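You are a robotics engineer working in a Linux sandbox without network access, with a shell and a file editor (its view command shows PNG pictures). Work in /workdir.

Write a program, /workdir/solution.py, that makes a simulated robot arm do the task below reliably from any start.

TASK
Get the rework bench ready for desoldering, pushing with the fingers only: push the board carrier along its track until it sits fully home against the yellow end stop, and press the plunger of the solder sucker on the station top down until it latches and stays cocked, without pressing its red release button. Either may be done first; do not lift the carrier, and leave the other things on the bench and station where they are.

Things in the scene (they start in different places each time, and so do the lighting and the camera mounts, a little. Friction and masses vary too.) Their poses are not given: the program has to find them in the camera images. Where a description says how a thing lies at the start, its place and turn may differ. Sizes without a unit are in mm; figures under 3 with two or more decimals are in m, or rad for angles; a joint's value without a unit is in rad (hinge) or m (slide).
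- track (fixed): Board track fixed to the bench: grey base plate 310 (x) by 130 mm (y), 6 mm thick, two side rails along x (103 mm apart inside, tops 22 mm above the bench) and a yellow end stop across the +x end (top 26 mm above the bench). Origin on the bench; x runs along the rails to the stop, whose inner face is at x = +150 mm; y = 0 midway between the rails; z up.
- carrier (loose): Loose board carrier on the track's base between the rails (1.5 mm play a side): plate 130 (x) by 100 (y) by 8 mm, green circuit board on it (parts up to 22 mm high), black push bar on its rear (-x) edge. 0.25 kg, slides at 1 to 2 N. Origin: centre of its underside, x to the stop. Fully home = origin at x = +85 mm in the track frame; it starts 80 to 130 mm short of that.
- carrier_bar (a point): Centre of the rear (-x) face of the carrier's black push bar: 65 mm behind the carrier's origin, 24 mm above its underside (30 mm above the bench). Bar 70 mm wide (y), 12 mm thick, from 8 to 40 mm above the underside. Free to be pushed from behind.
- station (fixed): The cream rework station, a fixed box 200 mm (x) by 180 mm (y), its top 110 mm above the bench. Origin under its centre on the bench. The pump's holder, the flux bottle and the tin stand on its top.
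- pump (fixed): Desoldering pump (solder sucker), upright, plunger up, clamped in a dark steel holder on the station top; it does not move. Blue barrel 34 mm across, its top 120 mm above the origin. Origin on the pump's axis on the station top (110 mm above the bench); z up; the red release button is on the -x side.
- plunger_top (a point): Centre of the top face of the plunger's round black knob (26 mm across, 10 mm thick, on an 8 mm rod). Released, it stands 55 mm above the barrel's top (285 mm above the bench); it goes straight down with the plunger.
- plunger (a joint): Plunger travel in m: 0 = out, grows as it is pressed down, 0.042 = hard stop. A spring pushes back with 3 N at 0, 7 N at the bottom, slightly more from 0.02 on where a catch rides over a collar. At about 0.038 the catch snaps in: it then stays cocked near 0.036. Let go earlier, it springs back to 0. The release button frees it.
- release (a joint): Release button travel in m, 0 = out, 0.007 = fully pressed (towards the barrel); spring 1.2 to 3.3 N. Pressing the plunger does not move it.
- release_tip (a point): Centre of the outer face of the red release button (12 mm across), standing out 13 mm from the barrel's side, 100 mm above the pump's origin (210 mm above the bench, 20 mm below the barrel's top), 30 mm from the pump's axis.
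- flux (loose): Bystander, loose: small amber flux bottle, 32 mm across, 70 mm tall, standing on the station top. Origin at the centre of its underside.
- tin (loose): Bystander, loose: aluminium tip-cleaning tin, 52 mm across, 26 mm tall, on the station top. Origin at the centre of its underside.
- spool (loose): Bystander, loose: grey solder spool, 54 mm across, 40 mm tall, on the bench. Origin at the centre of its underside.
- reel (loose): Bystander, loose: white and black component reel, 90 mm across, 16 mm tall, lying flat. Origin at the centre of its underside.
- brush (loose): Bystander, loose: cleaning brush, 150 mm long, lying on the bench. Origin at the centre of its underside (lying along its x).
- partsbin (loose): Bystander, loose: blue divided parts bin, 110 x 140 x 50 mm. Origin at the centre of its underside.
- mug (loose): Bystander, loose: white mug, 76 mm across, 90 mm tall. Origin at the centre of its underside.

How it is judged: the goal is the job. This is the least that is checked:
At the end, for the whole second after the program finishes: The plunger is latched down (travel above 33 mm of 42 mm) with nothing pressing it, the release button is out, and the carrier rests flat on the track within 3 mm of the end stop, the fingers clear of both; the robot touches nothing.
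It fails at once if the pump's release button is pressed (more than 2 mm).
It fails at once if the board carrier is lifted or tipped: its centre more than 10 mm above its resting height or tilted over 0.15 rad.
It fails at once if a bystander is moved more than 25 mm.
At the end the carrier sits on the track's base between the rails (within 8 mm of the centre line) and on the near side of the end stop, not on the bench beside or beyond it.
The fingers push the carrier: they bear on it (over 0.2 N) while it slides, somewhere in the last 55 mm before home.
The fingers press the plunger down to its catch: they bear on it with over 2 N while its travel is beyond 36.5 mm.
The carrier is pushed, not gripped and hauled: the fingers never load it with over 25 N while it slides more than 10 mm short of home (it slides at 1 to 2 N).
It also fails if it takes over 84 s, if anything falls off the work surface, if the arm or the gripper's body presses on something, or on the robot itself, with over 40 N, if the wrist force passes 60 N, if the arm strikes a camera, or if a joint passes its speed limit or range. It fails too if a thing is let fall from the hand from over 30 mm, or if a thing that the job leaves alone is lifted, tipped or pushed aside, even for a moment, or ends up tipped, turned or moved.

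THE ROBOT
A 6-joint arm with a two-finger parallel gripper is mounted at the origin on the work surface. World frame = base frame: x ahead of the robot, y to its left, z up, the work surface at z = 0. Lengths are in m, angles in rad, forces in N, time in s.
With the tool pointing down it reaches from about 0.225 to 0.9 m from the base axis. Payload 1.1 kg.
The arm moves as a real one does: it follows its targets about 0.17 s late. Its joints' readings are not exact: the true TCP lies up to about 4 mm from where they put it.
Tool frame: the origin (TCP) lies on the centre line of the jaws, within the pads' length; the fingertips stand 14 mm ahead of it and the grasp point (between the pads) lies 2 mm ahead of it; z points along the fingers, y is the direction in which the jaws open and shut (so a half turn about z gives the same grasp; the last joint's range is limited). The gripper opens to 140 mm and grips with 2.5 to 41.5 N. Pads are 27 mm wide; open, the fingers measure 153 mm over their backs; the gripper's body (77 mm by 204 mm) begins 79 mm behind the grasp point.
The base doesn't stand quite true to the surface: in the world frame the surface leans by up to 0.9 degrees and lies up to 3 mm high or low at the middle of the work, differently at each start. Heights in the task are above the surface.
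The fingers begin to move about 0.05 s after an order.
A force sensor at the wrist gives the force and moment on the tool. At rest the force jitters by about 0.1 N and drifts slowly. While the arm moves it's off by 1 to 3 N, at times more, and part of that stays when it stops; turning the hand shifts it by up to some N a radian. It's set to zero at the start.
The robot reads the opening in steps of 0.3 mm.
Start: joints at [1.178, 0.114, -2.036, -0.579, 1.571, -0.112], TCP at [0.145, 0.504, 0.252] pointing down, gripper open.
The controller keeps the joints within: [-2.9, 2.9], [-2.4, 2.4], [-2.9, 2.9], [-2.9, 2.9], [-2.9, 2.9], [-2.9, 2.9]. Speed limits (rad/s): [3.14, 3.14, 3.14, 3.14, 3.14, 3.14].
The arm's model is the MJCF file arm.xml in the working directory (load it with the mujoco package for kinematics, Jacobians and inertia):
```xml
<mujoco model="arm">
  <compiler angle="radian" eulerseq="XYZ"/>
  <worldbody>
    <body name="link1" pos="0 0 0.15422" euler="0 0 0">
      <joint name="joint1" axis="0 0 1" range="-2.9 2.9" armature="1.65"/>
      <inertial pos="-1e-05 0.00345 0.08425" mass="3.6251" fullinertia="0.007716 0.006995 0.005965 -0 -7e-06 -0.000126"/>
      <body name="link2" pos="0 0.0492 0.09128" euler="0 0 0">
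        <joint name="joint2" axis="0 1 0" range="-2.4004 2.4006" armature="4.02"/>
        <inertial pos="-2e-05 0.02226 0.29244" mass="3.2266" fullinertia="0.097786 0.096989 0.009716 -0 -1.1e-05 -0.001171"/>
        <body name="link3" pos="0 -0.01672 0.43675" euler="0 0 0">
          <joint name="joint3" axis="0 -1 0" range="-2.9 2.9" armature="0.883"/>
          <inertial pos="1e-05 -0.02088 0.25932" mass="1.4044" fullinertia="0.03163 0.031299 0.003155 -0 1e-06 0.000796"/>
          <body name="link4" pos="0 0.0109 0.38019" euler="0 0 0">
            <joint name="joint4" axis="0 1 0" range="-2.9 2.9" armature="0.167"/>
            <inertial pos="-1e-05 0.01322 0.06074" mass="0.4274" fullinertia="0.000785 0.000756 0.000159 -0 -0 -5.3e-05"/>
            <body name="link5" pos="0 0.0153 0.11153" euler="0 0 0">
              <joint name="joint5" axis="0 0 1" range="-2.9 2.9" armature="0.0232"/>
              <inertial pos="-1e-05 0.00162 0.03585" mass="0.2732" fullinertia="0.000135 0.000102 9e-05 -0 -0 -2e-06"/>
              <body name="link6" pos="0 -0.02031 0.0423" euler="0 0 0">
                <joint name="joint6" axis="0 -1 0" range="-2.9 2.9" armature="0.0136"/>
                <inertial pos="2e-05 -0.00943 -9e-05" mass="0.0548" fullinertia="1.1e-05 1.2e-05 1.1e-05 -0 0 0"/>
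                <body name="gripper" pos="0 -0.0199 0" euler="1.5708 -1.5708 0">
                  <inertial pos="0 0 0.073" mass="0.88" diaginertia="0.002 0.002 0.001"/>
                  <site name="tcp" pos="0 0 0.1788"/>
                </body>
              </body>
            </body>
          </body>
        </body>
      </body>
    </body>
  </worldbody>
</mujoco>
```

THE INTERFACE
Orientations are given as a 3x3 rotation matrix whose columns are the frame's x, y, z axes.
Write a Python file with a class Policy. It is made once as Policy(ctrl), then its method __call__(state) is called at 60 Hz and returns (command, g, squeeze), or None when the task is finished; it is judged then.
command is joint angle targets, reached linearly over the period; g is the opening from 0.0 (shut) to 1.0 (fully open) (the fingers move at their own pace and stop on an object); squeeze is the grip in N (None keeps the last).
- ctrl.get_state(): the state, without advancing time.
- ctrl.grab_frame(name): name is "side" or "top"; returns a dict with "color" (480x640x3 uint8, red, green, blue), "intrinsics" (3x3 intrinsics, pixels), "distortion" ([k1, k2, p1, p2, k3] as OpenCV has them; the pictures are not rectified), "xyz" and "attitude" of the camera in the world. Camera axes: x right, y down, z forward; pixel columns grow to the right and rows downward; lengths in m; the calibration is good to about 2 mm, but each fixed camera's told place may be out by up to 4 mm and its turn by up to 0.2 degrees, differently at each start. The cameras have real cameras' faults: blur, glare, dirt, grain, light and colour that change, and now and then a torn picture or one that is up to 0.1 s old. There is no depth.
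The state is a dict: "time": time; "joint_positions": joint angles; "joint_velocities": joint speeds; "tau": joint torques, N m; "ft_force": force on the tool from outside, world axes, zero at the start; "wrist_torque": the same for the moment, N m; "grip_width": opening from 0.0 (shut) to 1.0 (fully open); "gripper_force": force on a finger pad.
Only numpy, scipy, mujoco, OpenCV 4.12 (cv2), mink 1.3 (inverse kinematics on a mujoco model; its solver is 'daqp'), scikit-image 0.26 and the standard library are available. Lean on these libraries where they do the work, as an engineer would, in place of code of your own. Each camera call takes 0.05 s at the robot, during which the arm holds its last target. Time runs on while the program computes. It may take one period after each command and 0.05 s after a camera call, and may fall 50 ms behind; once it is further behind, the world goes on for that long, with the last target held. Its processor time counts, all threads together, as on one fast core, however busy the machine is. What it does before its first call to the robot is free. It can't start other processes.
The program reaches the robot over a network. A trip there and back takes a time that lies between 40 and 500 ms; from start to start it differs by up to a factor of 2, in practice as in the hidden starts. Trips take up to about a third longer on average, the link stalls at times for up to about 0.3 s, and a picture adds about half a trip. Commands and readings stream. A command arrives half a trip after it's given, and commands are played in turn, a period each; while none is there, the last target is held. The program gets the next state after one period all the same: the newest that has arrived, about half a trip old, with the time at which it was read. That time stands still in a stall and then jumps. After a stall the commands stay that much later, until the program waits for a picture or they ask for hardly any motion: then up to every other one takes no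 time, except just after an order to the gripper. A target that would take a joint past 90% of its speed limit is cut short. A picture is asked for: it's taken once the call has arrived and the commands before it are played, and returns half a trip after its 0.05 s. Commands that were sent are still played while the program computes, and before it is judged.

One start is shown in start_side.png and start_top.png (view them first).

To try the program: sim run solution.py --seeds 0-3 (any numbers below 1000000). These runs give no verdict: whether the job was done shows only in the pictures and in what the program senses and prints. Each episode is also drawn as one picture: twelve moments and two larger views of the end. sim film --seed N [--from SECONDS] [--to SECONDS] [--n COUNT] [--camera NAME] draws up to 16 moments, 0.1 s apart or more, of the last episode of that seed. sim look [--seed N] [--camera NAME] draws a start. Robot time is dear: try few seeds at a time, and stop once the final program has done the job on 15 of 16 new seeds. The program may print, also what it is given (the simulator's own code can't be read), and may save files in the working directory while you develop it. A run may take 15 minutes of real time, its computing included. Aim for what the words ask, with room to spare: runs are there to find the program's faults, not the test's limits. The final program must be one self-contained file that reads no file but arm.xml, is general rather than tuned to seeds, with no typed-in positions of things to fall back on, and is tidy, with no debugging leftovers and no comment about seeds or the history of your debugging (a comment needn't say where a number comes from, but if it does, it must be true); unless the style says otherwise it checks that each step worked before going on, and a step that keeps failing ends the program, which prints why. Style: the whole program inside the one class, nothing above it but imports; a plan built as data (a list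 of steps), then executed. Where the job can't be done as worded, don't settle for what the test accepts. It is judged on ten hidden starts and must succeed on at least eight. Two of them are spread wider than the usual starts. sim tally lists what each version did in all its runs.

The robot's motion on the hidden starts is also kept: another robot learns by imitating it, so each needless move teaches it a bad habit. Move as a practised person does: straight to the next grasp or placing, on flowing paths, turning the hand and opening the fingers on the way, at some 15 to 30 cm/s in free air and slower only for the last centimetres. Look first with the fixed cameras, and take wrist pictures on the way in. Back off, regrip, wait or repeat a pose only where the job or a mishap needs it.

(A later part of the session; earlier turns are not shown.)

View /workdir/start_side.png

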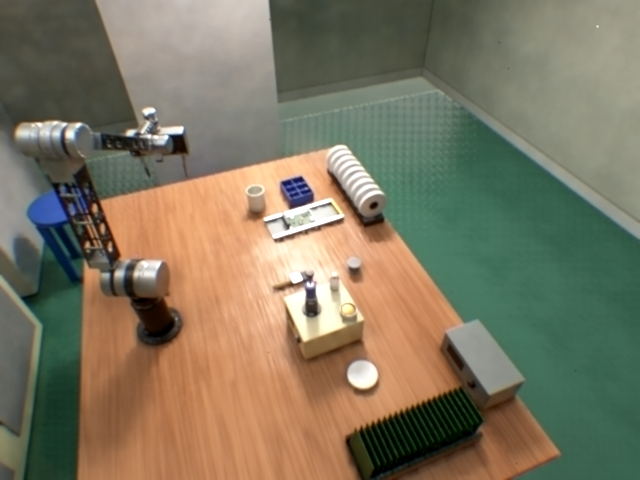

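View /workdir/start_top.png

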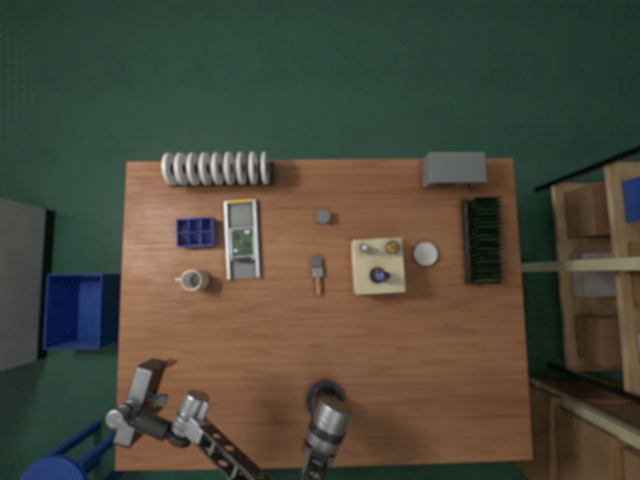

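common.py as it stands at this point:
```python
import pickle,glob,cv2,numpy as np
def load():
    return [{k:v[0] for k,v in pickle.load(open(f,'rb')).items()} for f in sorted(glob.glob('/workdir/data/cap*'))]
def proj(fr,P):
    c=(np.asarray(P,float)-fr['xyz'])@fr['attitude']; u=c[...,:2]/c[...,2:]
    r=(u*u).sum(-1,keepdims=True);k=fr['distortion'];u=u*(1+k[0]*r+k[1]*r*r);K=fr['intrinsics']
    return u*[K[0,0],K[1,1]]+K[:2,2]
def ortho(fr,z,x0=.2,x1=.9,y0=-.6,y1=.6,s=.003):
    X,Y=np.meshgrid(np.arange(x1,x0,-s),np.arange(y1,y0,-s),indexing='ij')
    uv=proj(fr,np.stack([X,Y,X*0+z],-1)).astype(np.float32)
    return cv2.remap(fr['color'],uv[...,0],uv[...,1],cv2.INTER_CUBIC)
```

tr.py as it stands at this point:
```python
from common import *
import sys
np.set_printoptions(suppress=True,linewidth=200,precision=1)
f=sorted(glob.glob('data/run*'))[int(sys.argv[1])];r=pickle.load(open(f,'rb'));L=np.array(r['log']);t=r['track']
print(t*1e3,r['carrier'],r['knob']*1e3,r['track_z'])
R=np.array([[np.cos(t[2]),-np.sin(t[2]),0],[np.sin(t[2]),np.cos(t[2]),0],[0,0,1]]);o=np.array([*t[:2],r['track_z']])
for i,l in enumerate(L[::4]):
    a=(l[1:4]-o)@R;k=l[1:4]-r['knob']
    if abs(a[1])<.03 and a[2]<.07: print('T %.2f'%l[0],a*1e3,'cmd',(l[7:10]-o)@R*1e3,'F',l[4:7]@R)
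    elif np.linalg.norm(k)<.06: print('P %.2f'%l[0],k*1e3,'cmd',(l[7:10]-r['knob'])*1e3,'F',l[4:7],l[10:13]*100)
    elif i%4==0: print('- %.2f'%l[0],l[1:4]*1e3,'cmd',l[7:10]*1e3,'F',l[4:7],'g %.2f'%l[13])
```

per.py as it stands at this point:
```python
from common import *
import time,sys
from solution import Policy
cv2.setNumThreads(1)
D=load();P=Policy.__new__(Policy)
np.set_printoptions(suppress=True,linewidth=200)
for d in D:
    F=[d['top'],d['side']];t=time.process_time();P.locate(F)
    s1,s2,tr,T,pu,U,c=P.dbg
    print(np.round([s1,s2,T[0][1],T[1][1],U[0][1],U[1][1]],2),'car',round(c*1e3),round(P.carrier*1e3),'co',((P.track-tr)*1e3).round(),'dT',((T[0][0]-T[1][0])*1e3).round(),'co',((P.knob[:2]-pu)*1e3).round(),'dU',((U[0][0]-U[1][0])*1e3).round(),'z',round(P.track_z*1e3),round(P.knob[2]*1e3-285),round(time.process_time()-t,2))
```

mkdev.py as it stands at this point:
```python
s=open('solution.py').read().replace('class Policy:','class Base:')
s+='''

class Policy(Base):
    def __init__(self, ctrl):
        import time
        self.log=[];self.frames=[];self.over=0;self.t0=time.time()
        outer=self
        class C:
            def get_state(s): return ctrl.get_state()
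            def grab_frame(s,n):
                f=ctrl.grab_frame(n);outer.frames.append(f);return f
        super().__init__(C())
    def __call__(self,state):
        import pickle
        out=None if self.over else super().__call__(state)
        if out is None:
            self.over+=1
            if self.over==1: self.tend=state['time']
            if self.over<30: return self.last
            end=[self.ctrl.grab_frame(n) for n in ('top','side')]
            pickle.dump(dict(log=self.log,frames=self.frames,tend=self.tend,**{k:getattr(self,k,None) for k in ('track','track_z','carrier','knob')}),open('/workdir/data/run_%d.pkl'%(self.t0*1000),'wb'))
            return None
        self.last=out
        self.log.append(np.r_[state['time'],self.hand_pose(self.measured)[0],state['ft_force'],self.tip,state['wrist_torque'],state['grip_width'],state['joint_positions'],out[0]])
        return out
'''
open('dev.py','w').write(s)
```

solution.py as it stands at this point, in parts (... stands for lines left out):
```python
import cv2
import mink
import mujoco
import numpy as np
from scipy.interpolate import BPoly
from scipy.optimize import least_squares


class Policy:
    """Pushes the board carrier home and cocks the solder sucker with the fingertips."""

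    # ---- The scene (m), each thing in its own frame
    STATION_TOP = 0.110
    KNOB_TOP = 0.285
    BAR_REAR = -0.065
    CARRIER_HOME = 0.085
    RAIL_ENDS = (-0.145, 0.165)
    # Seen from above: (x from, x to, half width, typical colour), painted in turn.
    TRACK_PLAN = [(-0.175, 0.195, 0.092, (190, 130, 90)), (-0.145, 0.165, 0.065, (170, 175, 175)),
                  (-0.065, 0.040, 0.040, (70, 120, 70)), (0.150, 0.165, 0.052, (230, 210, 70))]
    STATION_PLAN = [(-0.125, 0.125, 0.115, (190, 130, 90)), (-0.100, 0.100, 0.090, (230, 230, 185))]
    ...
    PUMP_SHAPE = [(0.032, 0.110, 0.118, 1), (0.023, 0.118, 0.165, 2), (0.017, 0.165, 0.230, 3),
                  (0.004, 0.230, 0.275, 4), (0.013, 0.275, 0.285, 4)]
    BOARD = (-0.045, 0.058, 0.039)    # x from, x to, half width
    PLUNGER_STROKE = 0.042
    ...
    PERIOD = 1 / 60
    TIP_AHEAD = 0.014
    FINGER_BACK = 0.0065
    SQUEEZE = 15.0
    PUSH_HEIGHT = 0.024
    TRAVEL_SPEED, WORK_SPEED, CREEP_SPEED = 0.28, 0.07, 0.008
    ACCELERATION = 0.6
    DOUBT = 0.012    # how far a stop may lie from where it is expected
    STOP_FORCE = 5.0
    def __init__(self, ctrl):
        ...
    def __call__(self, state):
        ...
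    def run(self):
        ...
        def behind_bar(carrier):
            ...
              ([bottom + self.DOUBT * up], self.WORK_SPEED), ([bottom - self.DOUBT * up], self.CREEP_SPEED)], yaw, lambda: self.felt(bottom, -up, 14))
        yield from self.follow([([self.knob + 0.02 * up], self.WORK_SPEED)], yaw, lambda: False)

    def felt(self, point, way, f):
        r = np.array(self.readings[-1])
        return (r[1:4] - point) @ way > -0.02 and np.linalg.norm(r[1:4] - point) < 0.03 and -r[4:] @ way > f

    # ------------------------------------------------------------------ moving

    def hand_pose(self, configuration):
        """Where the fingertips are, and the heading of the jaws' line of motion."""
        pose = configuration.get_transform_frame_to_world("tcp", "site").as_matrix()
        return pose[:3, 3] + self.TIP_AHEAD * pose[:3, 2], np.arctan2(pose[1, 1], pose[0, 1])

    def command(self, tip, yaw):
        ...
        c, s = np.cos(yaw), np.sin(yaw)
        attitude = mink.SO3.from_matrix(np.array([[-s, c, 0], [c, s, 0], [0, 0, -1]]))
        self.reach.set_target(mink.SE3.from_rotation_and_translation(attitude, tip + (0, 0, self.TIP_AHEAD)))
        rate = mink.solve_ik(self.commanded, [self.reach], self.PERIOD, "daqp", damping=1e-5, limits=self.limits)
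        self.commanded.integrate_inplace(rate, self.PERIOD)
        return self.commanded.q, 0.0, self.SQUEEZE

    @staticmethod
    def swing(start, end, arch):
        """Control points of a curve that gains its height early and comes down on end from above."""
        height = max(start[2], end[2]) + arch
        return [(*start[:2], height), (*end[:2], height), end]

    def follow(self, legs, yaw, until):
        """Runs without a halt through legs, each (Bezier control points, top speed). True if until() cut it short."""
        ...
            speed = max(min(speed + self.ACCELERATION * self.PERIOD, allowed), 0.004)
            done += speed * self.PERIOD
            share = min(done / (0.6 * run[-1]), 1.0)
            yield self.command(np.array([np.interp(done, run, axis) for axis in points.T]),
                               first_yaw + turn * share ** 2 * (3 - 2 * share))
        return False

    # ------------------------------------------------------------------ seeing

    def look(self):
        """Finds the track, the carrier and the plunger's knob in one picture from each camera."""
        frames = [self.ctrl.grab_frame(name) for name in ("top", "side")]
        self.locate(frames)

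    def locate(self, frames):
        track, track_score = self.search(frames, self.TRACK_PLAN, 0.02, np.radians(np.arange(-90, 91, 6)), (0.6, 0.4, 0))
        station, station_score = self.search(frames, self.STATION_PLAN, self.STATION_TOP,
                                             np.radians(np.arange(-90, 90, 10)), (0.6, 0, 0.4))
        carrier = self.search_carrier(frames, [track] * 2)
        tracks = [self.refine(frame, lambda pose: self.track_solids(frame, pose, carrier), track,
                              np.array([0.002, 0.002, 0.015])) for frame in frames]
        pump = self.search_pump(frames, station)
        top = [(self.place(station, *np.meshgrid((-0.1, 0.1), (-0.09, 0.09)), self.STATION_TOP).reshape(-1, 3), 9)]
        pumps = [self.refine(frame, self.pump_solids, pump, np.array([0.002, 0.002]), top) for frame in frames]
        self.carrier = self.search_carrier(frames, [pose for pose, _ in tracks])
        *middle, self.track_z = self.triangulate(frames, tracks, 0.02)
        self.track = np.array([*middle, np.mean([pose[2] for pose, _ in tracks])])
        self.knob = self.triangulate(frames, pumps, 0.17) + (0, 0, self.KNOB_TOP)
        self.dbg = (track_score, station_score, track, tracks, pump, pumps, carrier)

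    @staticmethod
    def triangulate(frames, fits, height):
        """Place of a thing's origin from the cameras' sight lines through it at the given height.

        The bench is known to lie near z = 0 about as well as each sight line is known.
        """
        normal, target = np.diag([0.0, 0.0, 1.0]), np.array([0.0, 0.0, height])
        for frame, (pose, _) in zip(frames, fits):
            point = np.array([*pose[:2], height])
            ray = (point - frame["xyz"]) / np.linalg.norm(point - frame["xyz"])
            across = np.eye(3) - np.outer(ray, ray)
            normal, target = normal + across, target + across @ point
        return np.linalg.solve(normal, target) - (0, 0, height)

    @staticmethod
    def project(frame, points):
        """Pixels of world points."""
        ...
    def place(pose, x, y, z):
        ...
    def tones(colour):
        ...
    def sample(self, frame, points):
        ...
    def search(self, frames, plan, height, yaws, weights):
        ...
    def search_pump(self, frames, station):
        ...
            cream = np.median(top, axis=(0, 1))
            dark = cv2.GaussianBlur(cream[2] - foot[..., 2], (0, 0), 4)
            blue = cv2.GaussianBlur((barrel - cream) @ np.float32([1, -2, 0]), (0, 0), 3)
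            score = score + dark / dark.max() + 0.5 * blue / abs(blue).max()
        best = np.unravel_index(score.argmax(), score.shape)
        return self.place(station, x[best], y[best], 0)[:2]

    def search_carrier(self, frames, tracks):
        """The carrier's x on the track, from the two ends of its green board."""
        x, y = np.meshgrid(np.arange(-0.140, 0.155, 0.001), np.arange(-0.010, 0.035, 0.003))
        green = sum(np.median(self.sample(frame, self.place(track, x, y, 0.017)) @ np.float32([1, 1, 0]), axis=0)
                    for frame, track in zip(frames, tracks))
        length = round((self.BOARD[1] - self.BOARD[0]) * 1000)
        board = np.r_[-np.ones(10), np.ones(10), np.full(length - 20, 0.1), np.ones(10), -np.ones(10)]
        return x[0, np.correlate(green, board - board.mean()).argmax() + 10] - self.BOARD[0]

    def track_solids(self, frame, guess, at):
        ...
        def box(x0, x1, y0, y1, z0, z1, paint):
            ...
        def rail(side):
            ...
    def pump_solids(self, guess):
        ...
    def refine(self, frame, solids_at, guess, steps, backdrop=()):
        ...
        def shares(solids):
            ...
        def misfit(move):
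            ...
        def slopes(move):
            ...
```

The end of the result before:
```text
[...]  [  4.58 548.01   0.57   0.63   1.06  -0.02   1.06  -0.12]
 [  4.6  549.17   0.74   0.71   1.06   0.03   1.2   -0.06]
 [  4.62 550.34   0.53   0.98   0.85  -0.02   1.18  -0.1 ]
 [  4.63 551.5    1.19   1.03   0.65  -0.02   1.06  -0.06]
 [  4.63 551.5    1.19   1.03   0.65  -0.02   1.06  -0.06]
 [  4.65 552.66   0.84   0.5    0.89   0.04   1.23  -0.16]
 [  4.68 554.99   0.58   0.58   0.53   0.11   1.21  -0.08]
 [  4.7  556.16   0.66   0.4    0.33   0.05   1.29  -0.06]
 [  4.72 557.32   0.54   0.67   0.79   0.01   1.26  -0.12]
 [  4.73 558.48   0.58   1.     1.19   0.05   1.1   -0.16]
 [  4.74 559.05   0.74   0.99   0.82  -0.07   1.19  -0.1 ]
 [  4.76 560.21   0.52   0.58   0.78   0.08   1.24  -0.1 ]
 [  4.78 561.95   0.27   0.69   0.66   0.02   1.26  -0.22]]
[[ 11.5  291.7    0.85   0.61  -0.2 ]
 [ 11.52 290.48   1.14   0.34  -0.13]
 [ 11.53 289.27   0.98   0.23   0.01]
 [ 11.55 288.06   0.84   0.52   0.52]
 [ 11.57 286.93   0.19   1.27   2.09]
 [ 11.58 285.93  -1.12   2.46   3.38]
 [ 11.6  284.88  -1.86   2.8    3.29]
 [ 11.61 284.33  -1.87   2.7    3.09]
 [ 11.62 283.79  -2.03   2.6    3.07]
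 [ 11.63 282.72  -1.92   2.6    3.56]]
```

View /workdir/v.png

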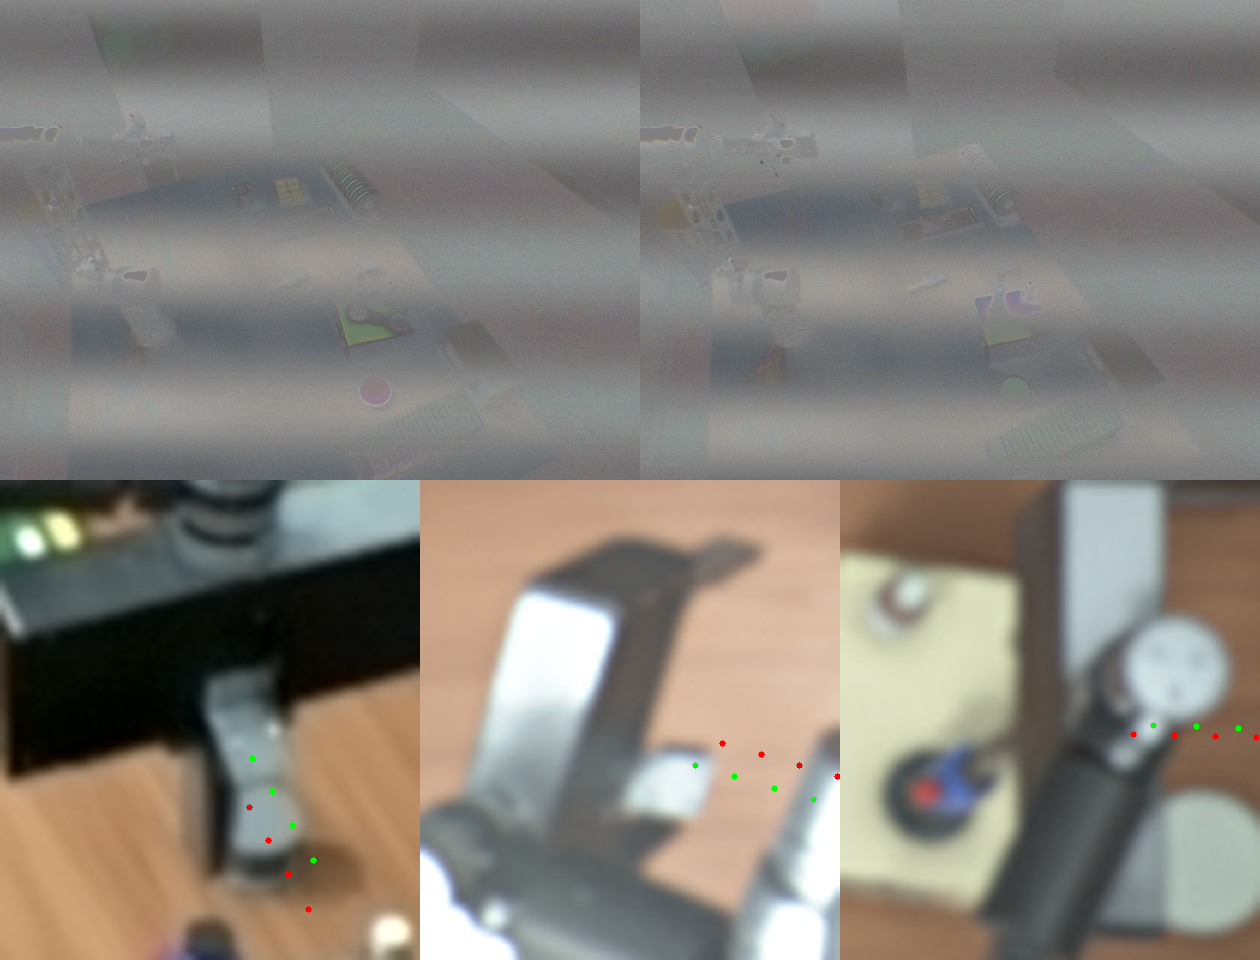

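```bash
cd /workdir; python - <<'E'
from common import *
r=pickle.load(open(sorted(glob.glob('data/run*'))[-1],'rb'));L=np.array(r['log']);np.set_printoptions(suppress=True,precision=2)
print(L[(L[:,0]>7.4)&(L[:,0]<8.2)][::6,[4,5,6,10,11,12]])
s=open('solution.py').read()
a=s.index('    # ---- The scene');b=s.index('    @staticmethod\n    def triangulate')
head='''    # The scene (m), each thing in its own frame.
    STATION_TOP = 0.110
    KNOB_TOP = 0.285
    PRESS_DEPTH = 0.041               # past the catch, just short of the hard stop
    BAR_REAR = -0.065
    CARRIER_HOME = 0.085
    RAIL_ENDS = (-0.145, 0.165)
    BOARD = (-0.045, 0.058, 0.039)    # x from, x to, half width
    # Seen from above, on the bench: (x from, x to, half width, typical colour), painted in turn.
    TRACK_PATTERN = [(-0.175, 0.195, 0.092, (190, 130, 90)), (-0.145, 0.165, 0.065, (170, 175, 175)),
                     (-0.065, 0.040, 0.040, (70, 120, 70)), (0.150, 0.165, 0.052, (230, 210, 70))]
    STATION_PATTERN = [(-0.125, 0.125, 0.115, (190, 130, 90)), (-0.100, 0.100, 0.090, (230, 230, 185))]
    # Holder's foot and sleeve, barrel, rod and knob: (radius, z from, z to, paint).
    PUMP_SHAPE = [(0.032, 0.110, 0.118, 1), (0.023, 0.118, 0.165, 2), (0.017, 0.165, 0.230, 3),
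                  (0.004, 0.230, 0.275, 4), (0.013, 0.275, 0.285, 4)]

    # The hand and its motion (m, s, N). Paths are those of the point midway between the shut fingertips.
    UP = np.array([0.0, 0.0, 1.0])
    PERIOD = 1 / 60
    TIP_AHEAD = 0.014
    FINGER_BACK = 0.0065
    SENSOR_LEVER = 0.17
    SQUEEZE = 15.0
    PUSH_HEIGHT = 0.024
    TRAVEL_SPEED, CREEP_SPEED = 0.28, 0.006
    ACCELERATION, GENTLE_BRAKING = 0.6, 0.15
    SIGHT_DOUBT = 0.012               # how far a thing may lie from where the cameras put it
    MAX_LEAD = 0.0035                 # of orders over readings near a stop; bounds the force when the link is slow
    ATTEMPTS = 3

    def __init__(self, ctrl):
        cv2.setNumThreads(1)
        model = mujoco.MjModel.from_xml_path("arm.xml")
        self.commanded, self.measured = mink.Configuration(model), mink.Configuration(model)
        self.reach = mink.FrameTask("tcp", "site", position_cost=1.0, orientation_cost=0.3)
        self.limits = [mink.ConfigurationLimit(model)]
        self.ctrl = ctrl
        self.commanded.update(ctrl.get_state()["joint_positions"])
        self.tip, self.yaw = self.hand_pose(self.commanded)
        self.lookout = self.tip
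        self.speed = 0.0
        self.felt_at, self.felt = [], []
        self.script = self.run()

    def __call__(self, state):
        self.measured.update(state["joint_positions"])
        moment = state["wrist_torque"] / self.SENSOR_LEVER
        self.felt_at.append(self.hand_pose(self.measured)[0])
        # The moment is a quieter gauge of sideways force on the fingertips than the force reading is.
        self.felt.append((-moment[1], moment[0], state["ft_force"][2]))
        return next(self.script, None)

    # ------------------------------------------------------------------ the plan

    def run(self):
        """Looks, plans and executes. After a failed step it looks again and plans what is left."""
        todo = {"carrier": self.carrier_job, "plunger": self.plunger_job}
        for _ in range(self.ATTEMPTS):
            frames = [self.ctrl.grab_frame(name) for name in ("top", "side")]
            jobs = {name: describe(frames) for name, describe in todo.items()}
            unseen = [name for name, job in jobs.items() if job is None]
            if unseen:
                fault = f"could not make out the {' or the '.join(unseen)} in the pictures"
                print(f"Look failed: {fault}.")
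                continue
            for name, step, job in self.plan(jobs):
                fault = yield from step(job)
                if fault:
                    print(f"Check of the {name} failed: {fault}.")
                    break
                if step == job["check"]:
                    del todo[name]
            else:
                print("Done: the carrier is home and the plunger is latched.")
                return
            yield from self.follow([(self.swing(self.lookout, self.KNOB_TOP + 0.08), self.TRAVEL_SPEED)])
        print(f"Giving up after {self.ATTEMPTS} attempts: {fault}.")

    def plan(self, jobs):
        """The list of steps (job's name, step, job), the nearer job first."""
        order = sorted(jobs, key=lambda name: np.linalg.norm((jobs[name]["touch"] - self.tip)[:2]))
        heading = jobs["carrier"]["heading"] if "carrier" in jobs else self.yaw
        steps = []
        for name in order:
            job = dict(jobs[name], heading=heading, last=name == order[-1])
            steps += [(name, step, job) for step in (self.approach, self.thrust, self.withdraw, job["check"])]
        return steps

    def carrier_job(self, frames):
        """Push the bar along the track with the back of the shut fingers. None if the track is not seen."""
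        found = self.find_track(frames)
        if found is None:
            return None
        track, bench, carrier = found
        way = self.place((0, 0, track[2]), 1.0, 0.0, 0.0)
        touch = self.place(track, carrier + self.BAR_REAR - self.FINGER_BACK, 0.0, bench + self.PUSH_HEIGHT)
        corner = touch - 0.030 * way
        return dict(touch=touch, way=way, heading=track[2], stroke=self.CARRIER_HOME - carrier, stroke_doubt=0.006,
                    speed=0.07, touch_force=0.4, stop_force=5.0, check=self.check_home,
                    above=corner + 0.03 * self.UP, arch=0.0, lead_in=[corner, touch - self.SIGHT_DOUBT * way],
                    lead_out=[([-0.006 * way], 0.06), ([-0.025 * way, -0.025 * way + 0.06 * self.UP], 0.12)])

    def plunger_job(self, frames):
        """Press the knob straight down with the shut fingertips. None if the pump is not seen."""
        knob = self.find_knob(frames)
        if knob is None:
            return None
        return dict(touch=knob, way=-self.UP, stroke=self.PRESS_DEPTH, stroke_doubt=0.0015,
                    speed=0.04, touch_force=1.8, stop_force=12.0, check=self.check_latched,
                    above=knob + 0.02 * self.UP, arch=0.05, lead_in=[knob + self.SIGHT_DOUBT * self.UP],
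                    lead_out=[([(self.PRESS_DEPTH + 0.02) * self.UP], 0.07)])

    # ------------------------------------------------------------------ the steps (each returns a fault or None)

    def approach(self, job):
        """Swings over to the job, turning and shutting the hand on the way, and lines up with the thrust."""
        height = max(self.tip[2], job["above"][2] + job["arch"])
        yield from self.follow([(self.swing(job["above"], height), self.TRAVEL_SPEED), (job["lead_in"], 0.08)],
                               job["speed"], job["heading"])

    def thrust(self, job):
        """Drives straight on, and creeps through the stretch in which the stroke must end.

        The first touch narrows that stretch. The thrust ends beyond it, or when a stop is felt.
        """
        job["since"], job["free"] = len(self.felt), np.median(self.felt[-12:], axis=0)
        near, far = job["stroke"] - self.SIGHT_DOUBT, job["stroke"] + self.SIGHT_DOUBT
        done, touched = (self.tip - job["touch"]) @ job["way"], False
        while done < far:
            travel, load = self.record(job, back=10)
            if load[-1] > job["stop_force"]:
                break
            if not touched and abs(travel[-2]) < self.SIGHT_DOUBT and load[-1] - np.median(load[-10:-2]) > job["touch_force"]:
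                touched = True
                near = travel[-2] + job["stroke"] - job["stroke_doubt"]
                far = travel[-1] + job["stroke"] + job["stroke_doubt"]
            allowed = np.sqrt(self.CREEP_SPEED ** 2 + 2 * self.GENTLE_BRAKING * max(near - done, 0.0))
            self.speed = min(self.speed + self.GENTLE_BRAKING * self.PERIOD, job["speed"], allowed)
            done = max(done, min(done + self.speed * self.PERIOD, max(travel[-1], near) + self.MAX_LEAD))
            yield self.command(job["touch"] + done * job["way"], self.yaw)
        job["near"] = near
        self.speed = 0.0

    def withdraw(self, job):
        """Backs off the way it came and rises clear, flowing on if another job follows."""
        legs = [([self.tip + offset for offset in offsets], speed) for offsets, speed in job["lead_out"]]
        yield from self.follow(legs, 0.0 if job["last"] else legs[-1][1])

    def check_home(self, job):
        """The carrier is home if it met a stop where the end stop should be."""
        travel, load = yield from self.record_until_back(job, 0.003)
        if load.max() < job["stop_force"]:
            return "the end stop was not felt"
        short = job["stroke"] - travel.max()
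        if short > self.SIGHT_DOUBT + job["stroke_doubt"]:
            return f"the push was blocked {short * 1000:.0f} mm short of home"
        return None

    def check_latched(self, job):
        """The plunger is latched if the spring that was felt on the way down is gone on the way up."""
        travel, load = yield from self.record_until_back(job, 0.016)
        height = travel.max() - travel
        rising = np.arange(len(travel)) > travel.argmax()
        down, up = (load[side & (height > 0.009)] for side in (~rising, rising))
        if load[~rising].max() < 4.0:
            return "the spring was not felt, so the fingers missed the knob"
        if np.median(up[:8]) > 2.8:
            return "it sprang back up with the fingers"
        return None

    def record(self, job, back=0):
        """Travel along the thrust from the expected touch, and load against it, in each reading since it began."""
        first = job["since"] - back
        return ((np.array(self.felt_at[first:]) - job["touch"]) @ job["way"],
                (job["free"] - np.array(self.felt[first:])) @ job["way"])

    def record_until_back(self, job, distance):
        """The record, once the readings show the hand that far back from its deepest point."""
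        for _ in range(120):
            travel, load = self.record(job)
            if travel.max() - travel[-1] > distance:
                break
            self.speed = 0.0
            yield self.command(self.tip, self.yaw)
        return travel, load

'''
m0=s.index('    # ------------------------------------------------------------------ moving');m1=s.index('    # ------------------------------------------------------------------ seeing')
mv=s[m0:m1]
mv=mv[:mv.index('    @staticmethod\n    def swing')]+'''    def swing(self, end, height):
        """Control points of a curve that makes for the given height early and comes down on end from above."""
        return [(*self.tip[:2], height), (*end[:2], height), end]

    def follow(self, legs, end_speed=0.0, heading=None):
        """Runs through legs, each (Bezier control points, top speed), turning the jaws onto the heading's line."""
        points, speeds = [self.tip], [legs[0][1]]
        for controls, speed in legs:
            points.extend(BPoly(np.array([points[-1], *controls])[:, None], [0, 1])(np.linspace(0, 1, 81)[1:]))
            speeds.extend([speed] * 80)
        points, speeds = np.array(points), np.array(speeds)
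        gaps = np.linalg.norm(np.diff(points, axis=0), axis=1) + 1e-9
        run = np.r_[0, np.cumsum(gaps)]
        bend = np.linalg.norm(np.diff(np.diff(points, axis=0) / gaps[:, None], axis=0), axis=1) / gaps[1:]
        speeds[1:-1] = np.minimum(speeds[1:-1], np.sqrt(1.5 * self.ACCELERATION / np.clip(bend, 1e-6, 300)))
        speeds[-1] = end_speed
        room = 2 * self.ACCELERATION * run
        squares = np.minimum.accumulate((speeds ** 2 + room)[::-1])[::-1] - room
        first_yaw, done = self.yaw, 0.0
        turn = 0.0 if heading is None else (heading - first_yaw + np.pi / 2) % np.pi - np.pi / 2
        while done < run[-1]:
            allowed = np.sqrt(max(np.interp(done, run, squares), self.CREEP_SPEED ** 2))
            self.speed = min(self.speed + self.ACCELERATION * self.PERIOD, allowed)
            done += self.speed * self.PERIOD
            share = min(done / (0.7 * run[-1]), 1.0)
            yield self.command(np.array([np.interp(done, run, axis) for axis in points.T]),
                               first_yaw + turn * share ** 2 * (3 - 2 * share))

'''
see='''    # ------------------------------------------------------------------ seeing

    def find_track(self, frames):
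        """The track's (x, y, yaw), the bench's height under it and the carrier's x on it, or None."""
        rough, score = self.search(frames, self.TRACK_PATTERN, 0.02, np.radians(np.arange(-90, 91, 6)), (0.6, 0.4, 0))
        if score < 0.5:
            return None
        carrier = self.search_carrier([(frame, rough) for frame in frames])
        views = self.trusted(frames, [self.refine(frame, lambda pose: self.track_solids(frame, pose, carrier),
                                                  rough, np.array([0.002, 0.002, 0.015])) for frame in frames])
        if not views:
            return None
        x, y, bench = self.triangulate(views, 0.02)
        return np.array([x, y, np.mean([pose[2] for _, pose in views])]), bench, self.search_carrier(views)

    def find_knob(self, frames):
        """The centre of the released knob's top, or None."""
        station, score = self.search(frames, self.STATION_PATTERN, self.STATION_TOP,
                                     np.radians(np.arange(-90, 90, 10)), (0.6, 0, 0.4))
        if score < 0.35:
            return None
        rough = self.search_pump(frames, station)
        top = (self.place(station, *np.meshgrid((-0.1, 0.1), (-0.09, 0.09)), self.STATION_TOP).reshape(-1, 3), 9)
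        views = self.trusted(frames, [self.refine(frame, self.pump_solids, rough, np.array([0.002, 0.002]), [top])
                                      for frame in frames])
        return self.triangulate(views, 0.17) + self.KNOB_TOP * self.UP if views else None

    @staticmethod
    def trusted(frames, fits):
        """(frame, pose) for each fit that explains its picture; none if two such contradict each other."""
        views = [(frame, pose) for frame, (pose, explained) in zip(frames, fits) if explained > 0.5]
        return views if views and np.linalg.norm(views[0][1][:2] - views[-1][1][:2]) < 0.035 else []

'''
rest=s[b:]
rest=rest.replace("def triangulate(frames, fits, height)","def triangulate(views, height)").replace("for frame, (pose, _) in zip(frames, fits):","for frame, pose in views:")
rest=rest.replace("def search_carrier(self, frames, tracks)","def search_carrier(self, views)").replace("in zip(frames, tracks))","in views)")
open('solution.py','w').write(s[:a]+head+mv+see+rest)
d=open('mkdev.py').read()
d=d.replace("**{k:getattr(self,k,None) for k in ('track','track_z','carrier','knob')}","**self.info").replace("self.log=[];","self.info={'fits':[],'jobs':[]};self.log=[];")
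d=d.replace("    def __call__(self,state):","""    def find_track(self,f):
        r=super().find_track(f)
        if r is not None and 'track' not in self.info: self.info.update(track=r[0],track_z=r[1],carrier=r[2])
        return r
    def find_knob(self,f):
        r=super().find_knob(f);self.info.setdefault('knob',r);return r
    def refine(self,*a):
        r=super().refine(*a);self.info['fits'].append(r);return r
    def thrust(self,job):
        i=len(self.log);yield from super().thrust(job)
        self.info['jobs'].append(dict({k:v for k,v in job.items() if k!='check'},i0=i,i1=len(self.log)))
    def __call__(self,state):""")
open('mkdev.py','w').write(d)
E
python mkdev.py; cat > an.py <<'E'
from common import *
import sys
from solution import Policy
P=Policy.__new__(Policy)
np.set_printoptions(suppress=True,linewidth=220,precision=1)
fs=sorted(glob.glob('data/run*'))[-int(sys.argv[1]):];tiles=[]
for f in fs:
    r=pickle.load(open(f,'rb'));L=np.array(r['log']);F=r['fits']
    hold=(np.linalg.norm(np.diff(L[:,7:10],axis=0),axis=1)<1e-9).sum()
    print('end %.1f hold %d maxgap %.2f'%(r['tend'],hold,np.diff(L[5:,0]).max()),'fit',np.array([x[1] for x in F])*100,'dT',(F[0][0]-F[1][0])*1e3,'dU',(F[2][0]-F[3][0])*1e3,'knob',r['knob']*1e3)
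    for j in r['jobs']:
        S=L[j['i0']:j['i1']+110];tr=(S[:,1:4]-j['touch'])@j['way']*1e3;m=S[:,10:13]/P.SENSOR_LEVER
        ld=(j['free']-np.c_[-m[:,1],m[:,0],S[:,6]])@j['way'];k=ld.argmax();Fm=np.linalg.norm(S[:,4:7],axis=1).max()
        touch=(j['near']-j['stroke']+j['stroke_doubt'])*1e3;stop=tr[k]-j['stroke']*1e3
        st=np.array([ld[i]-np.median(ld[i-9:i-1]) for i in range(10,k)]);t2=tr[10:k]
        pre=st[(t2>-20)&(t2<touch-.1)];post=st[(t2>touch)&(t2<touch+6)]
        ex=''
        if j['way'][2]:
            h=tr[k]-tr;u=ld[(np.arange(len(ld))>k)&(h>9)][:8];ex='up %.1f down %.1f'%(np.median(u),np.median(ld[(np.arange(len(ld))<k)&(h>9)&(h<16)]))
        else: ex='slide %.2f'%np.median(ld[(tr>20)&(tr<60)&(np.arange(len(ld))<k)])
        print('   ','P' if j['way'][2] else 'C','touch %5.1f stop %5.1f rel %5.1f peak %4.1f dur %.1f noise %.2f step %.2f'%(touch,stop,stop-touch,Fm,(j['i1']-j['i0'])/60,pre.max(initial=0),post.max(initial=0)),ex)
    top,side=r['frames'][-2:];u,v=np.meshgrid(np.arange(-.02,.18,.001),np.arange(.075,-.075,-.001));t=[]
    for fr in (top,side):
        uv=proj(fr,P.place(r['track'],u,v,.02)).astype(np.float32);t.append(cv2.remap(fr['color'],uv[...,0],uv[...,1],cv2.INTER_CUBIC))
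    t.append(cv2.resize(cv2.getRectSubPix(side['color'],(50,64),tuple(proj(side,r['knob']-[0,0,.06]))),None,fx=4,fy=4,interpolation=cv2.INTER_CUBIC))
    tiles.append(np.vstack(t))
while len(tiles)>8 and len(tiles)%8: tiles.append(tiles[0]*0)
cv2.imwrite('v.png',np.vstack([np.hstack(tiles[i:i+8]) for i in range(0,len(tiles),8)])[:,:,::-1])
E
sim run dev.py --seeds 0,2,3 2>&1 || sim run dev.py --seeds 2-4; python an.py 3
```

```text
[[  0.41   0.7   -0.36   0.     0.08  -0.01]
 [  0.29   0.92  -0.34   0.01   0.08  -0.01]
 [ -4.03  -0.24   3.56  -0.23   0.87  -0.01]
 [ -7.74  -1.51   6.69  -0.45   1.59  -0.03]
 [-12.32  -2.91  10.6   -0.72   2.42  -0.04]
 [-15.6   -3.96  13.19  -0.92   3.03  -0.03]
 [-20.87  -5.58  17.77  -1.23   4.01  -0.06]
 [-23.68  -6.56  20.17  -1.4    4.54  -0.08]]
seed 0: ran (28.88 s, 0.37 s of it while the program computed)
  peaks (forces smoothed over 0.04 s; joint_speed as a share of its limit): {'wrist_N': 22.55, 'joint_speed': 0.32}
  printed:
    Check of the carrier failed: the end stop was not felt.
    Done: the carrier is home and the plunger is latched.
seed 2: ran (15.05 s, 0.2 s of it while the program computed)
  peaks (forces smoothed over 0.04 s; joint_speed as a share of its limit): {'wrist_N': 21.3, 'joint_speed': 0.27}
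  printed:
    Done: the carrier is home and the plunger is latched.
seed 3: ran (26.32 s, 0.42 s of it while the program computed)
  peaks (forces smoothed over 0.04 s; joint_speed as a share of its limit): {'wrist_N': 18.93, 'joint_speed': 0.26}
  printed:
    Check of the carrier failed: the end stop was not felt.
    Done: the carrier is home and the plunger is latched.
seed 0 drawn, picture: /workdir/pics/film_26_0.png
seed 2 drawn, picture: /workdir/pics/film_26_2.png
seed 3 drawn, picture: /workdir/pics/film_26_3.png
3 run
Traceback (most recent call last):
  File "/workdir/an.py", line 8, in <module>
    r=pickle.load(open(f,'rb'));L=np.array(r['log']);F=r['fits']
                                                       ~^^^^^^^^
KeyError: 'fits'
```

```bash
cd /workdir; ls -la data/run*; tail -40 dev.py; for f in data/run*; do python -c "
import pickle;print(pickle.load(open('$f','rb')).keys())"; done
```

```text
-rw-r--r-- 1 agent agent 3876025 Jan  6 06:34 data/run_1799217248124.pkl
-rw-r--r-- 1 agent agent 5874894 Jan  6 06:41 data/run_1799217591576.pkl

        fit = least_squares(misfit, np.zeros(len(guess)), slopes, loss="soft_l1", f_scale=0.5, ftol=1e-3,
                            x_scale=4.0, max_nfev=12)
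        return guess + fit.x * steps, 1 - np.mean(fit.fun ** 2)


class Policy(Base):
    def __init__(self, ctrl):
        import time
        self.info={'fits':[],'jobs':[]};self.log=[];self.frames=[];self.over=0;self.t0=time.time()
        outer=self
        class C:
            def get_state(s): return ctrl.get_state()
            def grab_frame(s,n):
                f=ctrl.grab_frame(n);outer.frames.append(f);return f
        super().__init__(C())
    def find_track(self,f):
        r=super().find_track(f)
        if r is not None and 'track' not in self.info: self.info.update(track=r[0],track_z=r[1],carrier=r[2])
        return r
    def find_knob(self,f):
        r=super().find_knob(f);self.info.setdefault('knob',r);return r
    def refine(self,*a):
        r=super().refine(*a);self.info['fits'].append(r);return r
    def thrust(self,job):
        i=len(self.log);yield from super().thrust(job)
        self.info['jobs'].append(dict({k:v for k,v in job.items() if k!='check'},i0=i,i1=len(self.log)))
    def __call__(self,state):
        import pickle
        out=None if self.over else super().__call__(state)
        if out is None:
            self.over+=1
            if self.over==1: self.tend=state['time']
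            if self.over<30: return self.last
            end=[self.ctrl.grab_frame(n) for n in ('top','side')]
            pickle.dump(dict(log=self.log,frames=self.frames,tend=self.tend,**self.info),open('/workdir/data/run_%d.pkl'%(self.t0*1000),'wb'))
            return None
        self.last=out
        self.log.append(np.r_[state['time'],self.hand_pose(self.measured)[0],state['ft_force'],self.tip,state['wrist_torque'],state['grip_width'],state['joint_positions'],out[0]])
        return out
dict_keys(['log', 'frames', 'tend', 'track', 'track_z', 'carrier', 'knob'])
dict_keys(['log', 'frames', 'tend', 'fits', 'jobs', 'track', 'track_z', 'carrier', 'knob'])
```

```bash
cd /workdir; sed -i "s|run_%d.pkl'%(self.t0\*1000)|run_%d_%d.pkl'%(self.t0,self.frames[0]['xyz'][0]*1e6)|" mkdev.py; mv data/run_1799217248124.pkl data/old1.pkl; mv data/run_1799217591576.pkl data/run_1799217591_0.pkl; python an.py 1; python tr.py -1 | grep -E "^T|^\[" | awk 'NR%2==1' | head -70
```

```text
end 25.9 hold 13 maxgap 1.15 fit [81.9 81.7 88.  72.3 84.8 85.1] dT [ 6.   3.8 -0.1] dU [4.4 2.1] knob [511.8 101.9 284.3]
    P touch  -6.6 stop -18.4 rel -11.8 peak 10.8 dur 1.8 noise 0.58 step 3.44 up 0.3 down 4.5
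    C touch  -0.9 stop -122.5 rel -121.6 peak  6.8 dur 4.1 noise 0.00 step 0.00 slide nan
    C touch  -0.3 stop   2.4 rel   2.7 peak 25.5 dur 2.9 noise 0.16 step 4.09 slide nan
[ 519.5 -195.9  110.3] -0.036999999999999963 [511.8 101.9 284.3] -0.0013444441300997992
T 8.69 [-138.8    0.    58.4] cmd [-124.4   -0.    24.4] F [-3.5  0.1 -0.3]
T 8.82 [-138.1   -0.6   46.8] cmd [-114.7   -0.    24. ] F [-3.3  0.6 -0.5]
T 8.96 [-136.2   -0.5   35.4] cmd [-105.3   -0.    24. ] F [-3.9 -0.1  0. ]
T 9.09 [-129.3   -0.2   27.4] cmd [-96.  -0.  24.] F [-4.  -0.   0.3]
T 9.22 [-119.1   -0.5   25.1] cmd [-86.7  -0.   24. ] F [-3.6  0.3 -0.4]
T 9.36 [-109.4   -0.4   24.8] cmd [-77.3  -0.   24. ] F [-3.2  0.7  0.2]
T 9.45 [-103.2   -0.3   24.6] cmd [-68.   0.  24.] F [-4.2  0.4  1.4]
T 9.62 [-91.6  -0.2  24.3] cmd [-58.7  -0.   24. ] F [-3.3  0.3  1.2]
T 9.75 [-83.4  -0.2  24.2] cmd [-49.3  -0.   24. ] F [-4.1  0.1  0.9]
T 9.88 [-76.1   0.   24. ] cmd [-40.   0.  24.] F [-4.5  0.2  0.9]
T 10.03 [-66.5  -0.1  24. ] cmd [-30.7  -0.   24. ] F [-4.2  1.2  0.2]
T 10.16 [-57.2  -0.1  24. ] cmd [-21.3  -0.   24. ] F [-4.3  1.   0.4]
T 10.29 [-47.9  -0.   24. ] cmd [-12.  -0.  24.] F [-4.2  0.1  1.1]
T 10.43 [-38.6  -0.   24. ] cmd [-3.3 -0.  24. ] F [-3.9  0.4  1.1]
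T 10.55 [-29.9  -0.   24. ] cmd [ 2.8 -0.  24. ] F [-3.8  0.2  1.2]
T 10.69 [-19.9  -0.   24. ] cmd [ 6.1 -0.  24. ] F [-3.6  0.1  1.6]
T 10.82 [-10.7  -0.   24. ] cmd [ 7.1 -0.  24. ] F [-4.2 -0.3  0.8]
T 10.95 [-3.1 -0.  24. ] cmd [ 7.9 -0.  24. ] F [-3.5  0.   0.8]
T 11.09 [ 2.9  0.  24. ] cmd [ 8.7 -0.  24. ] F [-3.9 -0.   0.8]
T 11.22 [ 5.6  0.  24. ] cmd [ 9.5 -0.  24. ] F [-4.3  0.7  0.5]
T 11.36 [ 7.  0. 24.] cmd [10.3 -0.  24. ] F [-4.3  0.4  0.9]
T 11.49 [ 7.9  0.  24. ] cmd [11.1 -0.  24. ] F [-4.2  0.5  0.5]
T 11.62 [ 8.8 -0.  24. ] cmd [11.9 -0.  24. ] F [-4.2  0.4  1. ]
T 11.76 [ 9.6 -0.  24. ] cmd [12.7 -0.  24. ] F [-4.   0.3  0.9]
T 11.89 [10.4  0.  24. ] cmd [13.5 -0.  24. ] F [-3.9  0.1  0.6]
T 12.03 [11.2  0.  24. ] cmd [14.3 -0.  24. ] F [-4.1  0.2  0.6]
T 12.16 [12.  0. 24.] cmd [15.1 -0.  24. ] F [-4.   0.5  0.7]
T 12.29 [12.9  0.  24. ] cmd [15.9 -0.  24. ] F [-4.1  0.5  0.7]
T 12.42 [13.6  0.  24. ] cmd [16.7 -0.  24. ] F [-4.3  0.7  0.7]
T 12.56 [14.5  0.  24. ] cmd [17.5 -0.  24. ] F [-4.   0.6  0.8]
T 12.69 [15.3  0.  24. ] cmd [18.3 -0.  24. ] F [-4.2  0.4  0.8]
T 12.82 [16.1  0.  24. ] cmd [18.9 -0.  24. ] F [-4.   0.5  0.8]
T 12.95 [16.8  0.  24. ] cmd [12.5 -0.  24. ] F [-4.1  0.3  1. ]
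T 13.09 [17.7 -0.  24. ] cmd [ 2.2 -0.  31.2] F [-4.   0.5  0.9]
T 13.22 [18.5 -0.  24. ] cmd [-3.1  0.  46.2] F [-4.1  0.3  0.9]
T 13.35 [18.   0.3 23.7] cmd [-5.2  0.  62.1] F [-2.7  0.4  0.2]
T 13.49 [10.3  1.2 24.4] cmd [-5.9 -0.  77.5] F [-3.7  0.7 -0.6]
T 13.62 [ 1.9  0.7 34.2] cmd [-6. -0. 84.] F [-4.1  0.6 -0.8]
T 13.76 [-2.3 -0.1 49.6] cmd [-6.1  0.2 90.8] F [-3.4  0.2  0.3]
T 13.89 [-4.6 -0.1 65.2] cmd [ -6.7   1.9 108.1] F [-3.5  0.1 -0. ]
T 22.21 [-13.4   1.4  59.1] cmd [ 2.9 -0.4 24.5] F [-3.2  0.2 -0.6]
T 22.34 [-11.7  -0.1  46.9] cmd [ 7.3 -0.4 24.1] F [-3.2  0.9  0.1]
T 22.48 [-8.2 -1.2 35.9] cmd [ 8.1 -0.4 24.1] F [-4.   0.2  0.4]
T 22.62 [-1.5 -0.9 27.7] cmd [ 8.3 -0.4 24.1] F [-4.3  0.3  0.3]
T 22.74 [ 5.3 -0.9 25.2] cmd [ 8.4 -0.4 24.1] F [-3.2  0.5  0.5]
T 22.88 [ 7.8 -0.7 24.8] cmd [ 9.2 -0.4 24.1] F [-3.2  0.7  0.2]
T 23.02 [ 8.3 -0.6 24.6] cmd [10.  -0.4 24.1] F [-3.4  0.5  0.4]
T 23.14 [ 8.4 -0.5 24.4] cmd [10.8 -0.4 24.1] F [-3.4  0.5  0.3]
T 23.28 [ 9.  -0.5 24.3] cmd [11.6 -0.4 24.1] F [-3.5  0.4  0.3]
T 23.41 [ 9.7 -0.4 24.2] cmd [12.4 -0.4 24.1] F [-3.4  0.5  0.3]
T 23.55 [10.5 -0.4 24.1] cmd [13.2 -0.4 24.1] F [-3.2  0.5  0.3]
T 23.68 [11.3 -0.4 24.1] cmd [14.  -0.4 24.1] F [-3.7  0.5  0.3]
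T 23.82 [12.1 -0.4 24.1] cmd [14.8 -0.4 24.1] F [-3.2  0.4  0.1]
T 23.95 [12.9 -0.4 24.1] cmd [15.6 -0.4 24.1] F [-3.1  0.4  0.1]
T 24.08 [13.7 -0.4 24.1] cmd [16.4 -0.4 24.1] F [-3.3  0.4  0. ]
T 24.22 [14.5 -0.4 24.1] cmd [17.2 -0.4 24.1] F [-3.2  0.5  0.4]
T 24.33 [15.2 -0.4 24.1] cmd [18.  -0.4 24.1] F [-3.4  0.3  0.3]
T 24.48 [16.1 -0.4 24.1] cmd [18.8 -0.4 24.1] F [-3.4  0.4  0.1]
T 24.62 [16.9 -0.4 24.1] cmd [19.6 -0.4 24.1] F [-3.3  0.7  0.3]
T 24.75 [17.7 -0.4 24.1] cmd [20.4 -0.4 24.1] F [-3.6  0.5  0.2]
T 24.88 [18.5 -0.4 24.1] cmd [21.2 -0.4 24.1] F [-3.4  0.6  0.3]
T 25.02 [19.  -0.5 24.1] cmd [22.  -0.4 24.1] F [-5.8  0.1  2. ]
T 25.15 [19.2 -0.8 24. ] cmd [22.1 -0.4 24.1] F [-9.8  0.4  5.5]
T 25.28 [19.2 -0.8 24. ] cmd [15.  -0.4 24.2] F [-13.9   1.5   9.7]
T 25.42 [19.2 -0.8 24. ] cmd [ 4.8 -0.4 33. ] F [-17.9   2.9  13.8]
T 25.55 [19.2 -0.8 24. ] cmd [ 0.2 -0.4 48.3] F [-19.7   3.1  15.8]
T 25.68 [18.5 -0.1 24.1] cmd [-1.7 -0.4 64.1] F [-3.2  0.8  0.2]
T 25.82 [ 9.9  0.8 28.1] cmd [-2.3 -0.4 79.1] F [-3.8  0.3 -0.4]
numpy/_core/fromnumeric.py:3860: RuntimeWarning: Mean of empty slice.
  return _methods._mean(a, axis=axis, dtype=dtype,
numpy/_core/_methods.py:144: RuntimeWarning: invalid value encountered in scalar divide
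  ret = ret.dtype.type(ret / rcount)
```

```bash
cd /workdir; python - <<'E'
s=open('solution.py').read()
s=s.replace("RAIL_ENDS = (-0.145, 0.165)","RAIL_ENDS = (-0.150, 0.160)").replace("SENSOR_LEVER = 0.17","SENSOR_LEVER = 0.186")
s=s.replace("[(-0.175, 0.195, 0.092, (190, 130, 90)), (-0.145, 0.165,","[(-0.180, 0.190, 0.092, (190, 130, 90)), (-0.150, 0.160,").replace("(0.150, 0.165, 0.052","(0.150, 0.160, 0.052").replace("(-0.065, 0.040, 0.040,","(-0.065, 0.038, 0.040,")
s=s.replace("stroke_doubt=0.006,","slack=(0.006, 0.015),").replace("stroke_doubt=0.0015","slack=(0.0015, 0.0015)")
s=s.replace('- job["stroke_doubt"]','- job["slack"][0]').replace('+ job["stroke"] + job["stroke_doubt"]','+ job["stroke"] + job["slack"][1]').replace('self.SIGHT_DOUBT + job["stroke_doubt"]','self.SIGHT_DOUBT + job["slack"][0]')
s=s.replace("touch_force=0.4,","touch_force=0.35,")
open('solution.py','w').write(s)
a=open('an.py').read().replace("j['stroke_doubt']","j['slack'][0]").replace("k=ld.argmax()","k=tr.argmax()")
open('an.py','w').write(a)
E
cat > per.py <<'E'
from common import *
import time,sys
from solution import Policy
cv2.setNumThreads(1)
class Q(Policy):
    def __init__(s): s.f=[]
    def refine(s,*a): r=super().refine(*a);s.f.append(r);return r
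D=load()
np.set_printoptions(suppress=True,linewidth=200)
for ends in ((-.145,.165),(-.150,.160),(-.148,.162)):
    Q.RAIL_ENDS=ends;o=[]
    for d in D:
        P=Q();t,z,c=P.find_track([d['top'],d['side']]);o.append([P.f[0][1],P.f[1][1],c*1e3,(P.f[0][0]-P.f[1][0])[0]*1e3,t[0]*1e3])
    o=np.array(o);print(ends,o.mean(0).round(3),o.std(0).round(2),np.sort(o[:,2]).round())
E
OMP_NUM_THREADS=1 python per.py
```

```text
(-0.145, 0.165) [  0.802   0.79  -12.136   1.256 555.294] [ 0.04  0.06 14.12  4.97 54.59] [-40. -38. -31. -29. -29. -26. -18. -15. -12. -12. -12. -11.  -5.  -4.  -4.  -3.   1.   3.   3.   4.   5.   6.]
(-0.15, 0.16) [  0.803   0.793 -14.409   1.859 557.527] [ 0.04  0.06 14.31  4.65 54.79] [-43. -40. -35. -31. -31. -29. -20. -15. -14. -14. -14. -14.  -8.  -7.  -7.  -5.  -2.   0.   2.   3.   3.   4.]
(-0.148, 0.162) [  0.804   0.793 -13.409   1.752 556.513] [ 0.04  0.06 14.1   4.84 54.74] [-41. -39. -33. -30. -30. -28. -19. -15. -13. -13. -13. -13.  -7.  -6.  -5.  -5.   0.   1.   2.   3.   4.   5.]
```

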